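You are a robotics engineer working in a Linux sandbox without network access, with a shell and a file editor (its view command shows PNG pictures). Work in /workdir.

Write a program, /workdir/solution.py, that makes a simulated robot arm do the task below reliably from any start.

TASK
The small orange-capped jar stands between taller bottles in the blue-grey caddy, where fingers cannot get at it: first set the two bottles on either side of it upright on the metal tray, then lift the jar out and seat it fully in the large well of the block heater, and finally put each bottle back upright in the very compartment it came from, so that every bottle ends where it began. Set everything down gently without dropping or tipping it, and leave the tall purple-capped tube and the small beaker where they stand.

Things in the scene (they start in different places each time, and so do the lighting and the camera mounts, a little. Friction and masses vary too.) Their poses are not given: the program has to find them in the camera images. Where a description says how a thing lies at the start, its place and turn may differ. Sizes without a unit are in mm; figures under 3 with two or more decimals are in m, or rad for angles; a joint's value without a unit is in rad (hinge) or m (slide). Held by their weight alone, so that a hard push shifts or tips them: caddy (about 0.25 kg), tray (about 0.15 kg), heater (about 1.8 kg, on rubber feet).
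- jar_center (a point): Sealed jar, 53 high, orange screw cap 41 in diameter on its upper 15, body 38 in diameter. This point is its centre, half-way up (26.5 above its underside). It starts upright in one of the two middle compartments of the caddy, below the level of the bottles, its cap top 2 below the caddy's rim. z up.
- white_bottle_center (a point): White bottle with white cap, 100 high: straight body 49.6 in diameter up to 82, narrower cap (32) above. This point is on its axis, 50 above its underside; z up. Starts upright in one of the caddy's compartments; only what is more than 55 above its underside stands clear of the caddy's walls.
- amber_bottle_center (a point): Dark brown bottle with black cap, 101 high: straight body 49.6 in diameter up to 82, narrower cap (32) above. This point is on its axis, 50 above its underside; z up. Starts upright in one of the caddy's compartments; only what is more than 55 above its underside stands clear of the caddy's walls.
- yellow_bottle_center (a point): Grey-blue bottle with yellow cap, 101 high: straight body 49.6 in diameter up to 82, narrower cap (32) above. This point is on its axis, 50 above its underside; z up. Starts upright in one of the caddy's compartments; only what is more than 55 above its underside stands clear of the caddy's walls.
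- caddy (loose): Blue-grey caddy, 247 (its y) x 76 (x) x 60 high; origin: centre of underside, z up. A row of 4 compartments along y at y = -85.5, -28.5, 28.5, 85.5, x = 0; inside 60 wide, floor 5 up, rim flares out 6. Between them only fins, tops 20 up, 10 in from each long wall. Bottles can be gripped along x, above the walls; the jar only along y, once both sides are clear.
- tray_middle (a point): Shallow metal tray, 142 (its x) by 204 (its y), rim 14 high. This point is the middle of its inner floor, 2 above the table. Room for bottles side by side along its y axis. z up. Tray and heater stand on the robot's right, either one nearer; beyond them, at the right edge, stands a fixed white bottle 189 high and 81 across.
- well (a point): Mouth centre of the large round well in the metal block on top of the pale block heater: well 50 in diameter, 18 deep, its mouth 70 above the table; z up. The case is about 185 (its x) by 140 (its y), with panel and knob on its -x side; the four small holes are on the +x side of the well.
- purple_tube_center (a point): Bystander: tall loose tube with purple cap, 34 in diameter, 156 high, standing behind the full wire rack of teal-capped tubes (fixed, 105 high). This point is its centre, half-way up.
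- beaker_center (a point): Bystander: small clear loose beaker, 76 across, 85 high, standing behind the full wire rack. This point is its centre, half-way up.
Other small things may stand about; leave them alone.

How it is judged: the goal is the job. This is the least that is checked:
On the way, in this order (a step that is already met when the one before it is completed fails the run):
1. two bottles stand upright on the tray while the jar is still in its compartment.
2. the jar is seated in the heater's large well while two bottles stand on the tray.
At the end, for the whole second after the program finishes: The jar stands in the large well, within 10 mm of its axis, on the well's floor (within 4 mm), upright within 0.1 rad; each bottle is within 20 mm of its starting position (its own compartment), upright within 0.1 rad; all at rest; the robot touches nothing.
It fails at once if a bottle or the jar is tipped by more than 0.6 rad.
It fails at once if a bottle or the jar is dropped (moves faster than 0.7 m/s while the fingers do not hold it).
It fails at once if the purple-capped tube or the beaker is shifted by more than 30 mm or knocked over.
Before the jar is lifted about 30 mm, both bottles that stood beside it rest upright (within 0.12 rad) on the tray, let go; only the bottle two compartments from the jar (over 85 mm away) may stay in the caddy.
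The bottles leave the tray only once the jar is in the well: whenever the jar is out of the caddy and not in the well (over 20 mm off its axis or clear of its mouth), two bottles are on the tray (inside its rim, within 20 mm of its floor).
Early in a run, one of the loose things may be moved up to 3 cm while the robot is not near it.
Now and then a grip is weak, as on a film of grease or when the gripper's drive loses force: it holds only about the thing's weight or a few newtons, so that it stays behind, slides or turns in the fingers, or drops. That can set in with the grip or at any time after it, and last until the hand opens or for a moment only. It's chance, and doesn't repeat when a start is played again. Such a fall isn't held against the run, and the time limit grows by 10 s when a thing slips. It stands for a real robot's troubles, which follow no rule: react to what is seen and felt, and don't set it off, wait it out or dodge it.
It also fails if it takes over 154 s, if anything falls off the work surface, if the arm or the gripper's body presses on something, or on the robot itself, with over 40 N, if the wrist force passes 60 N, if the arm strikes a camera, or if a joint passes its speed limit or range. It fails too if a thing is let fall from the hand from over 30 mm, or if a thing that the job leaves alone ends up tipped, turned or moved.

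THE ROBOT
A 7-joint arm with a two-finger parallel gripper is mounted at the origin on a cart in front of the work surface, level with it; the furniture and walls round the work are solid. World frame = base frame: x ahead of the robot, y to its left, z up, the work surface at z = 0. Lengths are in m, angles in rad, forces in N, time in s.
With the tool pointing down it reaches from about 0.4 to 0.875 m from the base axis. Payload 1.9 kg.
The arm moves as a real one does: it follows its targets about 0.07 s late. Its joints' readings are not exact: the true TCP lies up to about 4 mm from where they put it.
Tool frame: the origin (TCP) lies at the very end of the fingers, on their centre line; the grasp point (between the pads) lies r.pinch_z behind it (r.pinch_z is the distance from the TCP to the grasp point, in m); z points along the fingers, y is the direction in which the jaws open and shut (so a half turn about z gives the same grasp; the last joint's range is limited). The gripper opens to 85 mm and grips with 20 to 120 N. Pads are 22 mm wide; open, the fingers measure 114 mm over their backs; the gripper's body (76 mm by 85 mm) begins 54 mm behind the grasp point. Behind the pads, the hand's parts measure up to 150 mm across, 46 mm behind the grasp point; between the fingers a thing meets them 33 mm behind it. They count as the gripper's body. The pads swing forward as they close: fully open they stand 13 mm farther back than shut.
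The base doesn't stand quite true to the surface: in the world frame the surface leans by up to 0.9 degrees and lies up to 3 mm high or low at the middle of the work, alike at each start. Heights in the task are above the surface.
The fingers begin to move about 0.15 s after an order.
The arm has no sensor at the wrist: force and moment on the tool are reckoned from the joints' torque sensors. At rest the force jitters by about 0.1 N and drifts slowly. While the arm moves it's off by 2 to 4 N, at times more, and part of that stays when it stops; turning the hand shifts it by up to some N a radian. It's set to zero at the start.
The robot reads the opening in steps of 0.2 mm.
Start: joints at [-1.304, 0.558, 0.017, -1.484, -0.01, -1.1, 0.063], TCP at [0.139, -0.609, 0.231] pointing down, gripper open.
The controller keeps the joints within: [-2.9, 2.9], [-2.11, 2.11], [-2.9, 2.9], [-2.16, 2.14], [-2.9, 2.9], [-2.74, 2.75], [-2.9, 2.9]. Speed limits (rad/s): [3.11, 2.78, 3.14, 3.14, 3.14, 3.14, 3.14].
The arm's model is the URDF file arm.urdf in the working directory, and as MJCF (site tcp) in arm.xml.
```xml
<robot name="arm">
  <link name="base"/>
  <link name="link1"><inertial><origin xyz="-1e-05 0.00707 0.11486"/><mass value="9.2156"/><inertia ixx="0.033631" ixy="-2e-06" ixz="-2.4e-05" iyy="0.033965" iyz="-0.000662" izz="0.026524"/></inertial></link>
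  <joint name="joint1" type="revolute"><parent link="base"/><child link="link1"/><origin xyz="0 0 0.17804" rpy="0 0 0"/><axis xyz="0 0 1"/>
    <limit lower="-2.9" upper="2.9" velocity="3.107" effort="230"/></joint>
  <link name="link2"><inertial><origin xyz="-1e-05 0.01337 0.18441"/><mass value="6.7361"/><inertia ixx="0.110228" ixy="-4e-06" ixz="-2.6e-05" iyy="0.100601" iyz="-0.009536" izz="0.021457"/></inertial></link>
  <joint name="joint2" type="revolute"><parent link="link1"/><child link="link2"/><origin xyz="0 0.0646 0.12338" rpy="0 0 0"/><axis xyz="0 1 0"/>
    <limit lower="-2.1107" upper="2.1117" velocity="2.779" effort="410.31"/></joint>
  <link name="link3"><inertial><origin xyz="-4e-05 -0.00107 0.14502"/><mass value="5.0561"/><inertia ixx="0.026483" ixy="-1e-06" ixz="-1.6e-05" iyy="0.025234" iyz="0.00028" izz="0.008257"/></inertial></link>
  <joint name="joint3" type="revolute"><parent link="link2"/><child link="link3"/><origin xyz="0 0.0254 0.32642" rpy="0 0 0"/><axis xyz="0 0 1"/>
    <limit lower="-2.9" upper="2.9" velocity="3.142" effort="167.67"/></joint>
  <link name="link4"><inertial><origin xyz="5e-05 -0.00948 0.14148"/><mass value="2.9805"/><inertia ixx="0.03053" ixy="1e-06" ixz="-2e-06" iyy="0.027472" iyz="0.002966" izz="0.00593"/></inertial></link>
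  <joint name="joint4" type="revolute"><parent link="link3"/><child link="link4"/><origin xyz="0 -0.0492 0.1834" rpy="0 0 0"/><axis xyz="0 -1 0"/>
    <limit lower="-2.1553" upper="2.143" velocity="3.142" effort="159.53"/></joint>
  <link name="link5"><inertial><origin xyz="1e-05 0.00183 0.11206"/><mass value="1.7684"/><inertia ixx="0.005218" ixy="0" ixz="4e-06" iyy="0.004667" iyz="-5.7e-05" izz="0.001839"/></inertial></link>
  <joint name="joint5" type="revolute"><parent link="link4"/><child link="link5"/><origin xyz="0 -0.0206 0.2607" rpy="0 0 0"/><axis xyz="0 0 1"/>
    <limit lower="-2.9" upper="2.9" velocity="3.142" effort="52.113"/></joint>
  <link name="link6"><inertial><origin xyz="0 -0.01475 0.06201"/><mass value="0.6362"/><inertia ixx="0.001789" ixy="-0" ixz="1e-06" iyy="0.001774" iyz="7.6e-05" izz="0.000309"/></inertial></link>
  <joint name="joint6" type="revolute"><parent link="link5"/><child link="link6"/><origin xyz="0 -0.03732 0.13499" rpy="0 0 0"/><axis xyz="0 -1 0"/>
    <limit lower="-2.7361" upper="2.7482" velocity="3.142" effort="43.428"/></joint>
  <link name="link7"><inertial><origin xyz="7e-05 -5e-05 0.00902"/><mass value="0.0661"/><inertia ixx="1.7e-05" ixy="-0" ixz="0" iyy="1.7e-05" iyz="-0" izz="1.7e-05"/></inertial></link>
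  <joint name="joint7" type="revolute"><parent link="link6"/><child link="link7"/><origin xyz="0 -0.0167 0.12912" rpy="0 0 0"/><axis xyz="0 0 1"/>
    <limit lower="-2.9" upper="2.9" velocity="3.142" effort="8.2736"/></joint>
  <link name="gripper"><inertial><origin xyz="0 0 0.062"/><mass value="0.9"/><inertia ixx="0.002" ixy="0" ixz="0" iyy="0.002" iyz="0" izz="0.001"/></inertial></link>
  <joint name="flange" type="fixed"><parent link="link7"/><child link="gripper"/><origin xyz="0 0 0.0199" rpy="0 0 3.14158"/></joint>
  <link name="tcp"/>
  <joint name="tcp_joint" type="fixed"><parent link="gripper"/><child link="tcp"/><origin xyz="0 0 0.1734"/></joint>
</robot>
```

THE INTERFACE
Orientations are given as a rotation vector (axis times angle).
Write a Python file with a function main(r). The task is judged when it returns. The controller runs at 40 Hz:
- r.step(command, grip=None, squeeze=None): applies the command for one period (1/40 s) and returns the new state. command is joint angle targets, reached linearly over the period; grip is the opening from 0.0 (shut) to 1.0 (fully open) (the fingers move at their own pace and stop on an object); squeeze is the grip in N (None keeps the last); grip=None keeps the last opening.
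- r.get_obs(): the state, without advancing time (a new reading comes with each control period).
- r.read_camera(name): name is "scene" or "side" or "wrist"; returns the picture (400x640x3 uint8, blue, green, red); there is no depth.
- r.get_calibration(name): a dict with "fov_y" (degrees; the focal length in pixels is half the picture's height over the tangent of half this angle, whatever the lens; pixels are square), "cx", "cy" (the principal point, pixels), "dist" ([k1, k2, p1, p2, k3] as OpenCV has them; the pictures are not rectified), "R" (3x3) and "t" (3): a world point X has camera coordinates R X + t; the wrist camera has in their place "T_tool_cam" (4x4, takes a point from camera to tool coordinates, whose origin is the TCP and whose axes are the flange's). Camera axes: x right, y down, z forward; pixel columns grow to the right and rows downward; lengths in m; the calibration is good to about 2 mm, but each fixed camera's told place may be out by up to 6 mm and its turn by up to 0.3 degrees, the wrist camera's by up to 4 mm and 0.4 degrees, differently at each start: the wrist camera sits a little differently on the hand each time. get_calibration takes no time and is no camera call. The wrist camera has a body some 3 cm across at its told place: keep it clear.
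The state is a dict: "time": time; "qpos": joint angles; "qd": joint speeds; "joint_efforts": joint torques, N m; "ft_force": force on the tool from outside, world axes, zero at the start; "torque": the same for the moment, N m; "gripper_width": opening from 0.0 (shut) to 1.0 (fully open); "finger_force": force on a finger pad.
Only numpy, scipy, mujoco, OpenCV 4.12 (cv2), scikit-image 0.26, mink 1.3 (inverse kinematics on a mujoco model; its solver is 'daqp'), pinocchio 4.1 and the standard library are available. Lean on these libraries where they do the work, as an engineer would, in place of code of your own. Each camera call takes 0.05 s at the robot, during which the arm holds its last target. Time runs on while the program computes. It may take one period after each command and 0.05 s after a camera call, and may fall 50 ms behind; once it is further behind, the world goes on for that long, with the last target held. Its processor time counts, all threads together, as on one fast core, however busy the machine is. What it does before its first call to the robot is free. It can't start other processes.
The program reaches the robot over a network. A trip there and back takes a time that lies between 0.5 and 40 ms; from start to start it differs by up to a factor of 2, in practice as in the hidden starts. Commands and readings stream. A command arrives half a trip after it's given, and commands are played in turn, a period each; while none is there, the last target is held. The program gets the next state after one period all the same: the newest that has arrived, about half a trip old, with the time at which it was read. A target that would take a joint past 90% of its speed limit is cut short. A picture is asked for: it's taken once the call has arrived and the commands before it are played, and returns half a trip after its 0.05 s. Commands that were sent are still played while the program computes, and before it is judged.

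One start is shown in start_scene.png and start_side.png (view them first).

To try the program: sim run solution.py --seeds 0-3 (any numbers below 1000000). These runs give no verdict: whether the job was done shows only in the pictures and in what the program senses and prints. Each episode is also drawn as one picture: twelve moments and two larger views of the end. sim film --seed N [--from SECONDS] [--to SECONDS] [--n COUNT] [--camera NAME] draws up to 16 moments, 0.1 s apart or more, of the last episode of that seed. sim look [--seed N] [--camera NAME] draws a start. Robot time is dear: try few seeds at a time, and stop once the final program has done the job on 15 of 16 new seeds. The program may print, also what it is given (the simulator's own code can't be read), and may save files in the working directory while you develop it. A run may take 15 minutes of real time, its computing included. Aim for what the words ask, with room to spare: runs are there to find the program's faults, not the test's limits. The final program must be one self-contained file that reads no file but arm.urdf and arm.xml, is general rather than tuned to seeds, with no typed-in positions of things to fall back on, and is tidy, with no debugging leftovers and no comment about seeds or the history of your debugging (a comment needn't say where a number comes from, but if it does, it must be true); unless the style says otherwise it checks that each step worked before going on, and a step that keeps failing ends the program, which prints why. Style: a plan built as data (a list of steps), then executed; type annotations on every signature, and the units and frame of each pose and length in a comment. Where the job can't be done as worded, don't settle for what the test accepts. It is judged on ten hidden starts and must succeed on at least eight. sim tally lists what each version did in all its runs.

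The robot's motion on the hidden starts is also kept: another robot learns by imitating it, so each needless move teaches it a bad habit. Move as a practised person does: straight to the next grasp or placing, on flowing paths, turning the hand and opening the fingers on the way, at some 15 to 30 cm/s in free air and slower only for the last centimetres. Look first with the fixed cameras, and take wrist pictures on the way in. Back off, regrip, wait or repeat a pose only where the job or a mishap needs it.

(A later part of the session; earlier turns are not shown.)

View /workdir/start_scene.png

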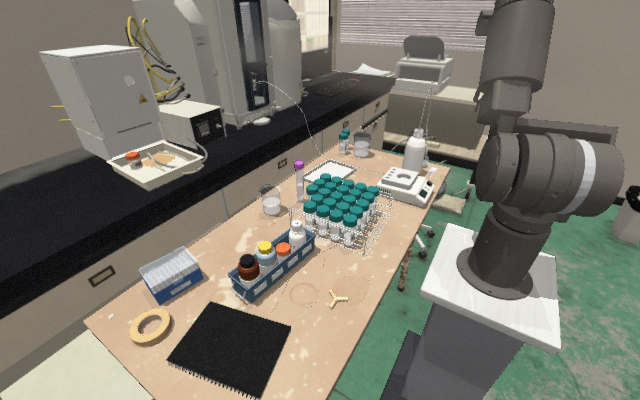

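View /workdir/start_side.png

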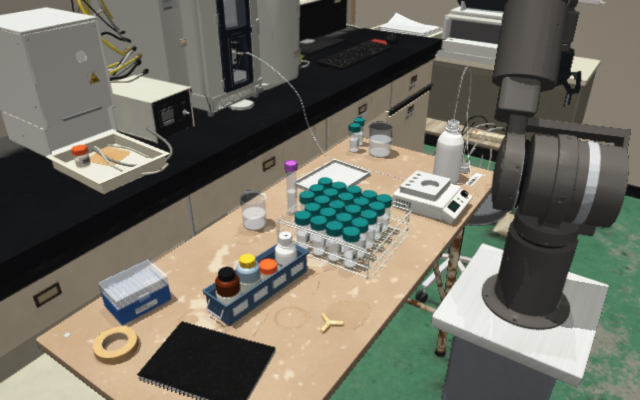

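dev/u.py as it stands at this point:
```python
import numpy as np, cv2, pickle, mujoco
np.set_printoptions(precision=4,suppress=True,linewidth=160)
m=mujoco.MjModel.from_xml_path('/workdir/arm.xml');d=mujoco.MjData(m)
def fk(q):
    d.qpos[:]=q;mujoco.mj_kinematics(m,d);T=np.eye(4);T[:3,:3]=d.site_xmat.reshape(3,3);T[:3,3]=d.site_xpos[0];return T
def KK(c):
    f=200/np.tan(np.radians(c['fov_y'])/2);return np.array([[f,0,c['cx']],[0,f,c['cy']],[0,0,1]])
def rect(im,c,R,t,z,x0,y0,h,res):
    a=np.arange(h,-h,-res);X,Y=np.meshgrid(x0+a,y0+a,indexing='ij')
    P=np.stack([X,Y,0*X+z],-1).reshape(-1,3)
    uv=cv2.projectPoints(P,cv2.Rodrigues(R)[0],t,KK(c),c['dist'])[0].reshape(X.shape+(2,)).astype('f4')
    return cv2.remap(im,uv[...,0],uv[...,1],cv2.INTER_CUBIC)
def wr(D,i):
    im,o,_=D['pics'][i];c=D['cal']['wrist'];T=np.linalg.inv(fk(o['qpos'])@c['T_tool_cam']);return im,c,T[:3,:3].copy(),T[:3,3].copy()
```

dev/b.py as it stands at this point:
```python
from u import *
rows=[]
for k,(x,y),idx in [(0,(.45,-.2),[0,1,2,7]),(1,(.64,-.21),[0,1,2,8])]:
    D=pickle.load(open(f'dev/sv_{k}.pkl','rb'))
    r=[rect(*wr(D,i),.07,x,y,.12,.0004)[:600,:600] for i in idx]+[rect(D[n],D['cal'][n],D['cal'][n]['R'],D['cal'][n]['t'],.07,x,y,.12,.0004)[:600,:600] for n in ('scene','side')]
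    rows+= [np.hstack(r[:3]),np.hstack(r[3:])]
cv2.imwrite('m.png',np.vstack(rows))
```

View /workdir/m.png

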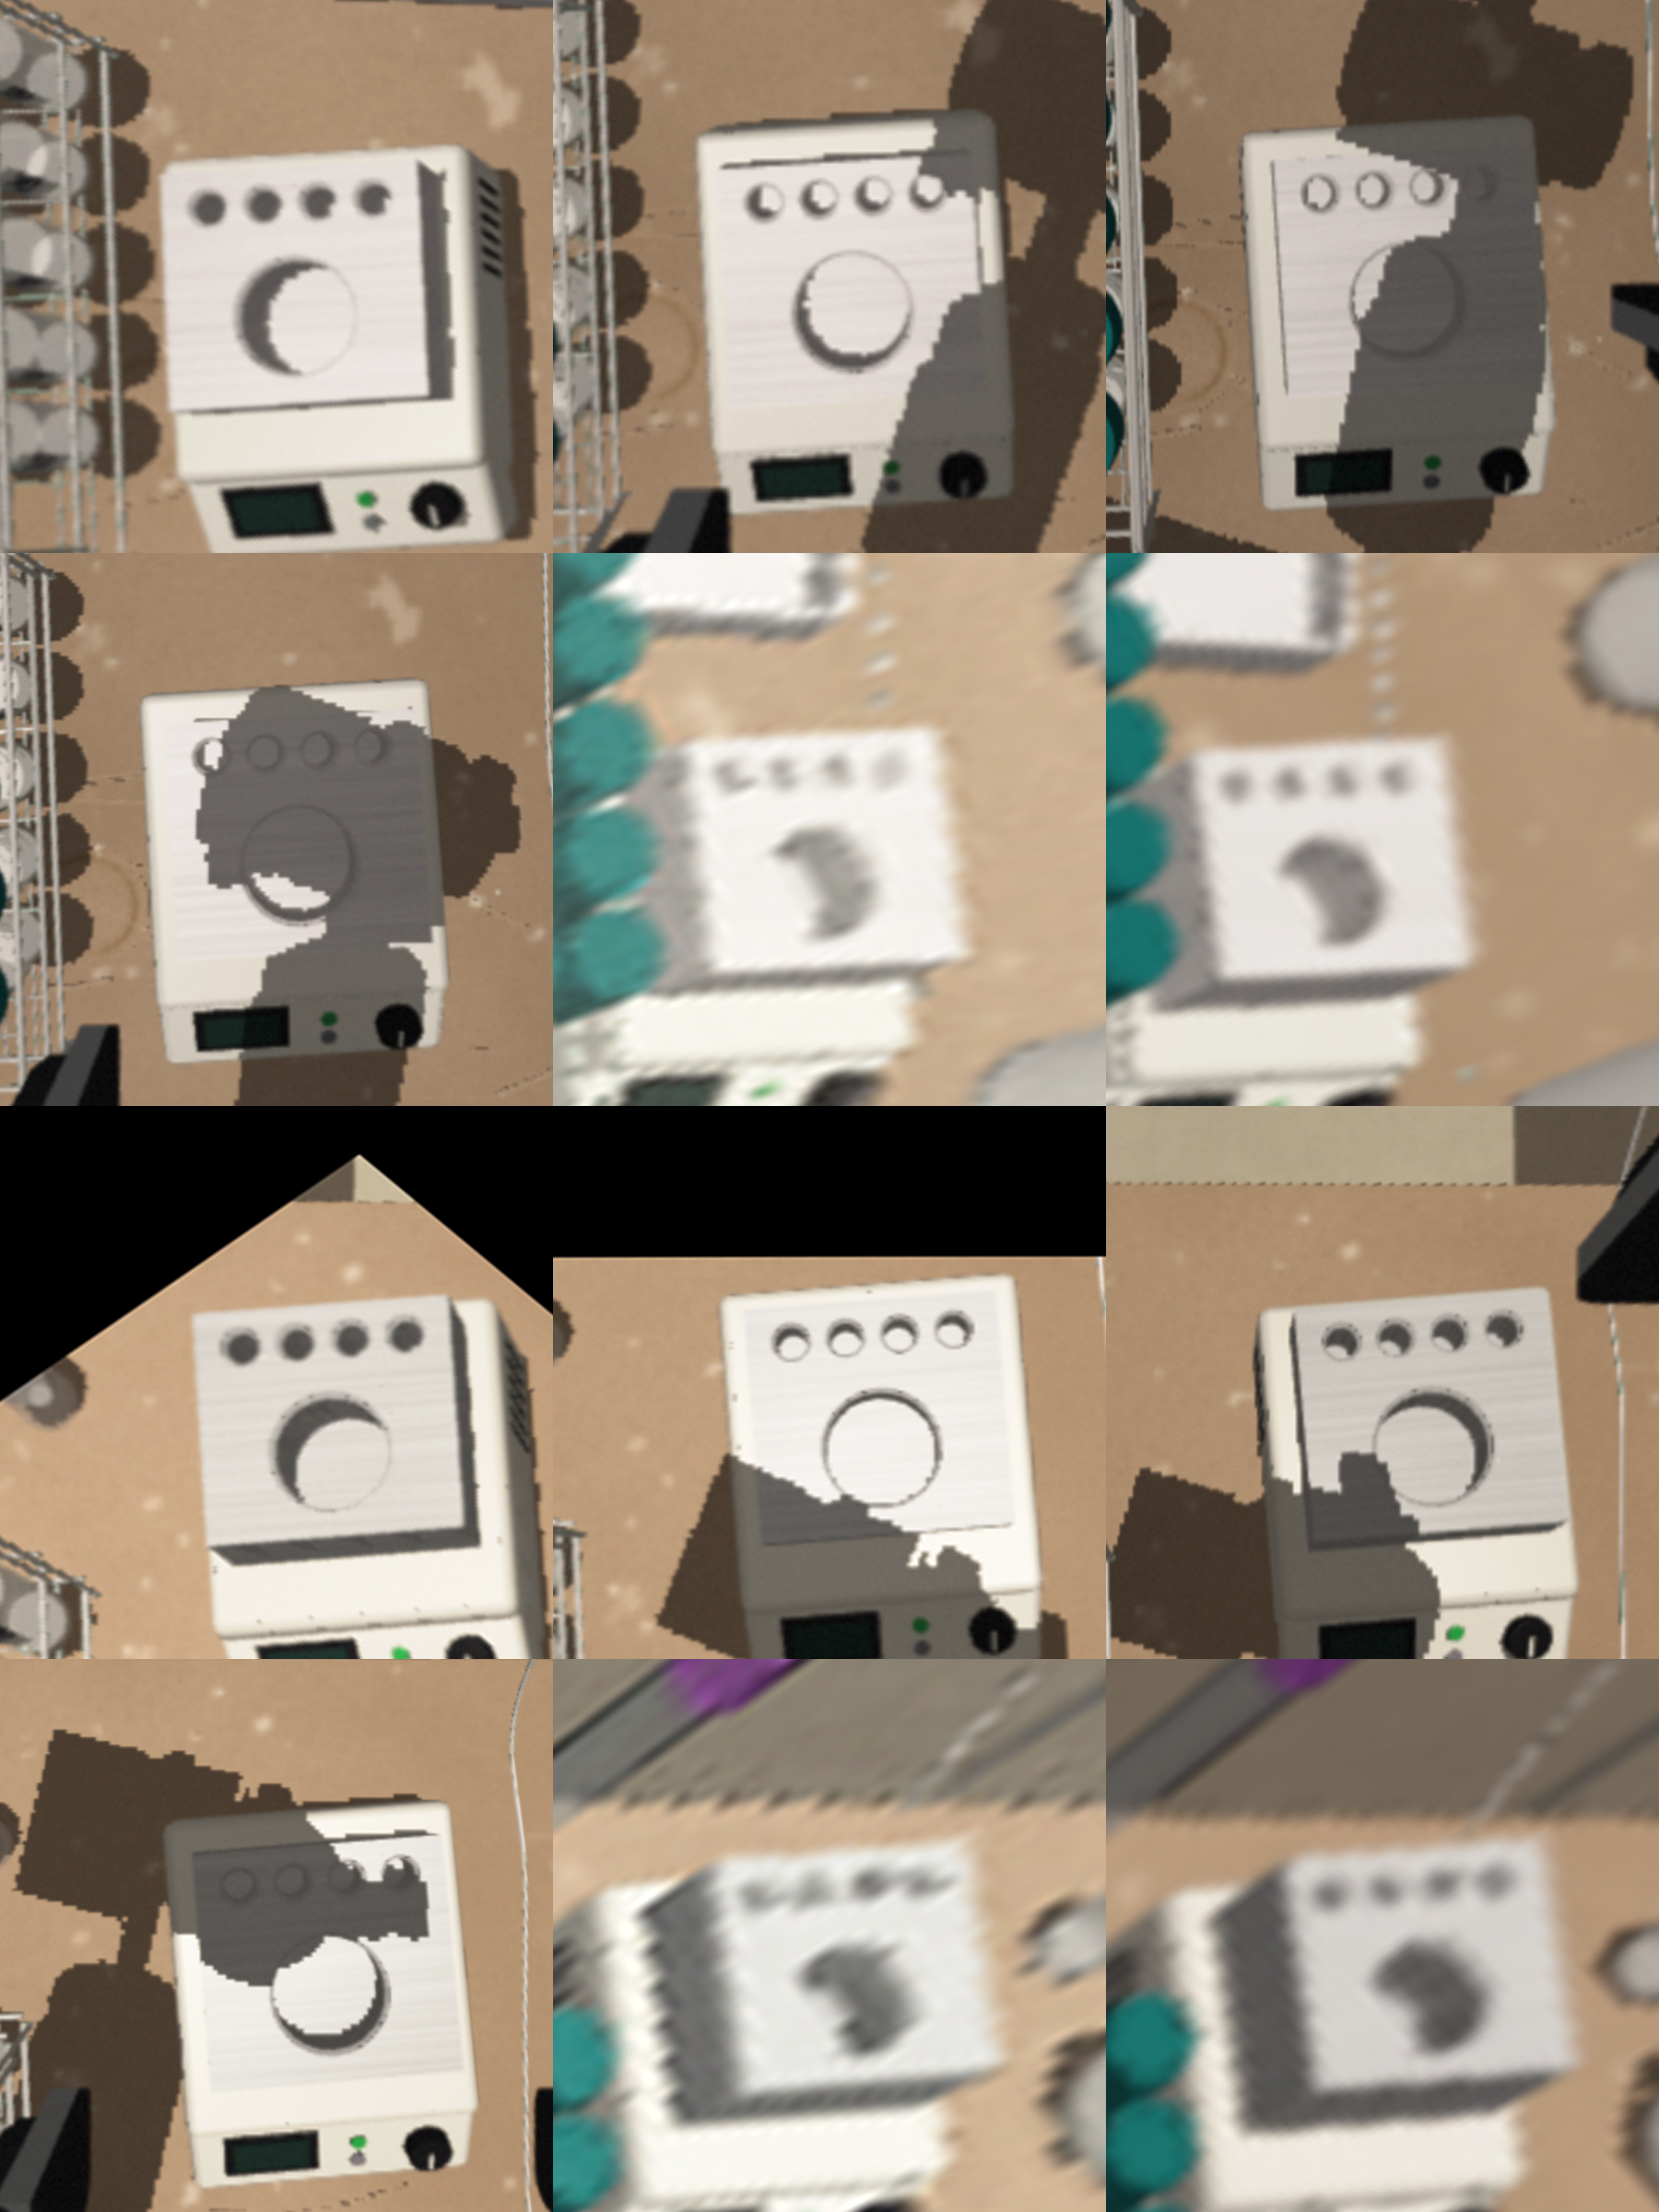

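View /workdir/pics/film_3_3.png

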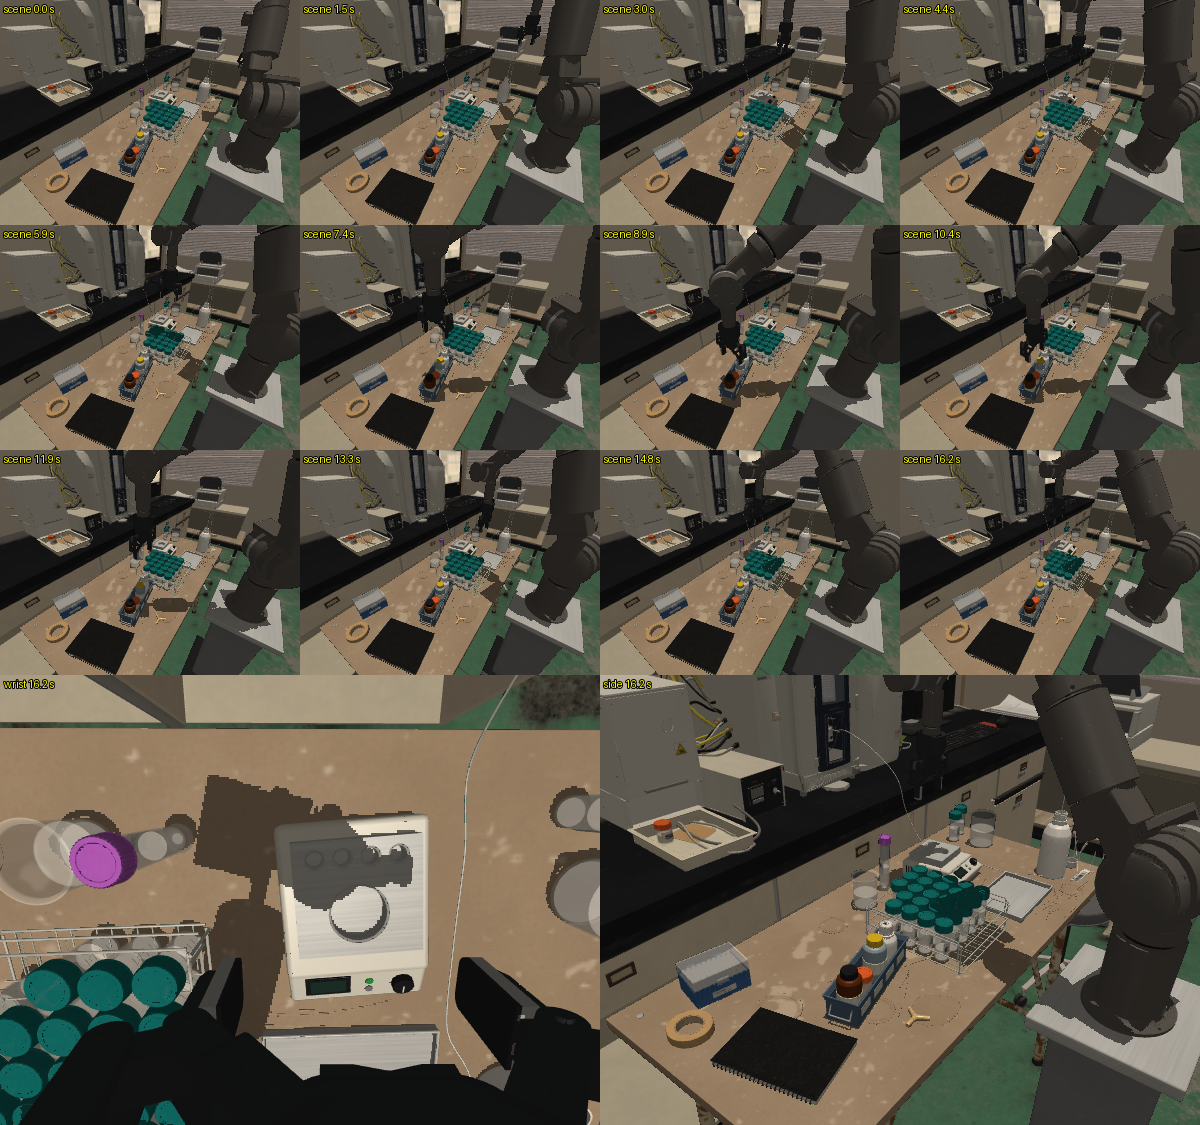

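```bash
cd /workdir; cat > dev/b.py <<'E'
from u import *
rows=[]
for k in (0,1):
    D=pickle.load(open(f'dev/sv_{k}.pkl','rb'));c=D['cal']['wrist'];T=np.linalg.inv(c['T_tool_cam']);print(c)
    for im in (D['wrist'],D['pics'][3][0]):
        im=(255*(im/255.)**.6).astype('u1')
        o=cv2.resize(im[235:345,200:560],None,fx=5,fy=5,interpolation=cv2.INTER_CUBIC)
        for s in (1,-1):
            P=np.array([[.011,s*.0425,-.0505],[.011,s*.0425,-.013],[-.011,s*.0425,-.013],[-.011,s*.0425,-.0505]])
            uv=cv2.projectPoints(P,cv2.Rodrigues(T[:3,:3].copy())[0],T[:3,3].copy(),KK(c),c['dist'])[0][:,0]
            cv2.polylines(o,[((uv-[200,235]+.5)*5).astype('i4')],False,(0,0,255),1)
        rows.append(o)
cv2.imwrite('m.png',np.vstack(rows))
rows=[]
for k,(x,y) in [(0,(.51,.27)),(1,(.46,.28))]:
    D=pickle.load(open(f'dev/sv_{k}.pkl','rb'))
    rows.append(np.hstack([rect(*wr(D,i),.06,x,y,.15,.0005)[:600,:600] for i in (3,4,6)]))
cv2.imwrite('m0.png',(255*(np.vstack(rows)/255.)**.7).astype('u1'))
# tube loop apex
D=pickle.load(open('dev/sv_0.pkl','rb'))
cv2.imwrite('m1.png',np.hstack([cv2.resize(D['side'][0:220,380:560],None,fx=4,fy=4),cv2.resize(D['pics'][0][0][0:220,240:420],None,fx=4,fy=4)]))
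E
python dev/b.py
```

View /workdir/m.png

View /workdir/m0.png

View /workdir/m1.png

```text
{'fov_y': 64.46803170109126, 'cx': 321.2030250893264, 'cy': 199.61956015236626, 'dist': array([0.004, 0.   , 0.   , 0.   , 0.   ]), 'T_tool_cam': array([[ 0.0006, -0.9623, -0.2719,  0.0687],
       [ 1.    ,  0.0007, -0.0002, -0.0186],
       [ 0.0004, -0.2719,  0.9623, -0.1417],
       [ 0.    ,  0.    ,  0.    ,  1.    ]])}
{'fov_y': 64.46803170109126, 'cx': 321.2030250893264, 'cy': 199.61956015236626, 'dist': array([0.004, 0.   , 0.   , 0.   , 0.   ]), 'T_tool_cam': array([[ 0.0006, -0.9623, -0.2719,  0.0687],
       [ 1.    ,  0.0007, -0.0002, -0.0186],
       [ 0.0004, -0.2719,  0.9623, -0.1417],
       [ 0.    ,  0.    ,  0.    ,  1.    ]])}
```

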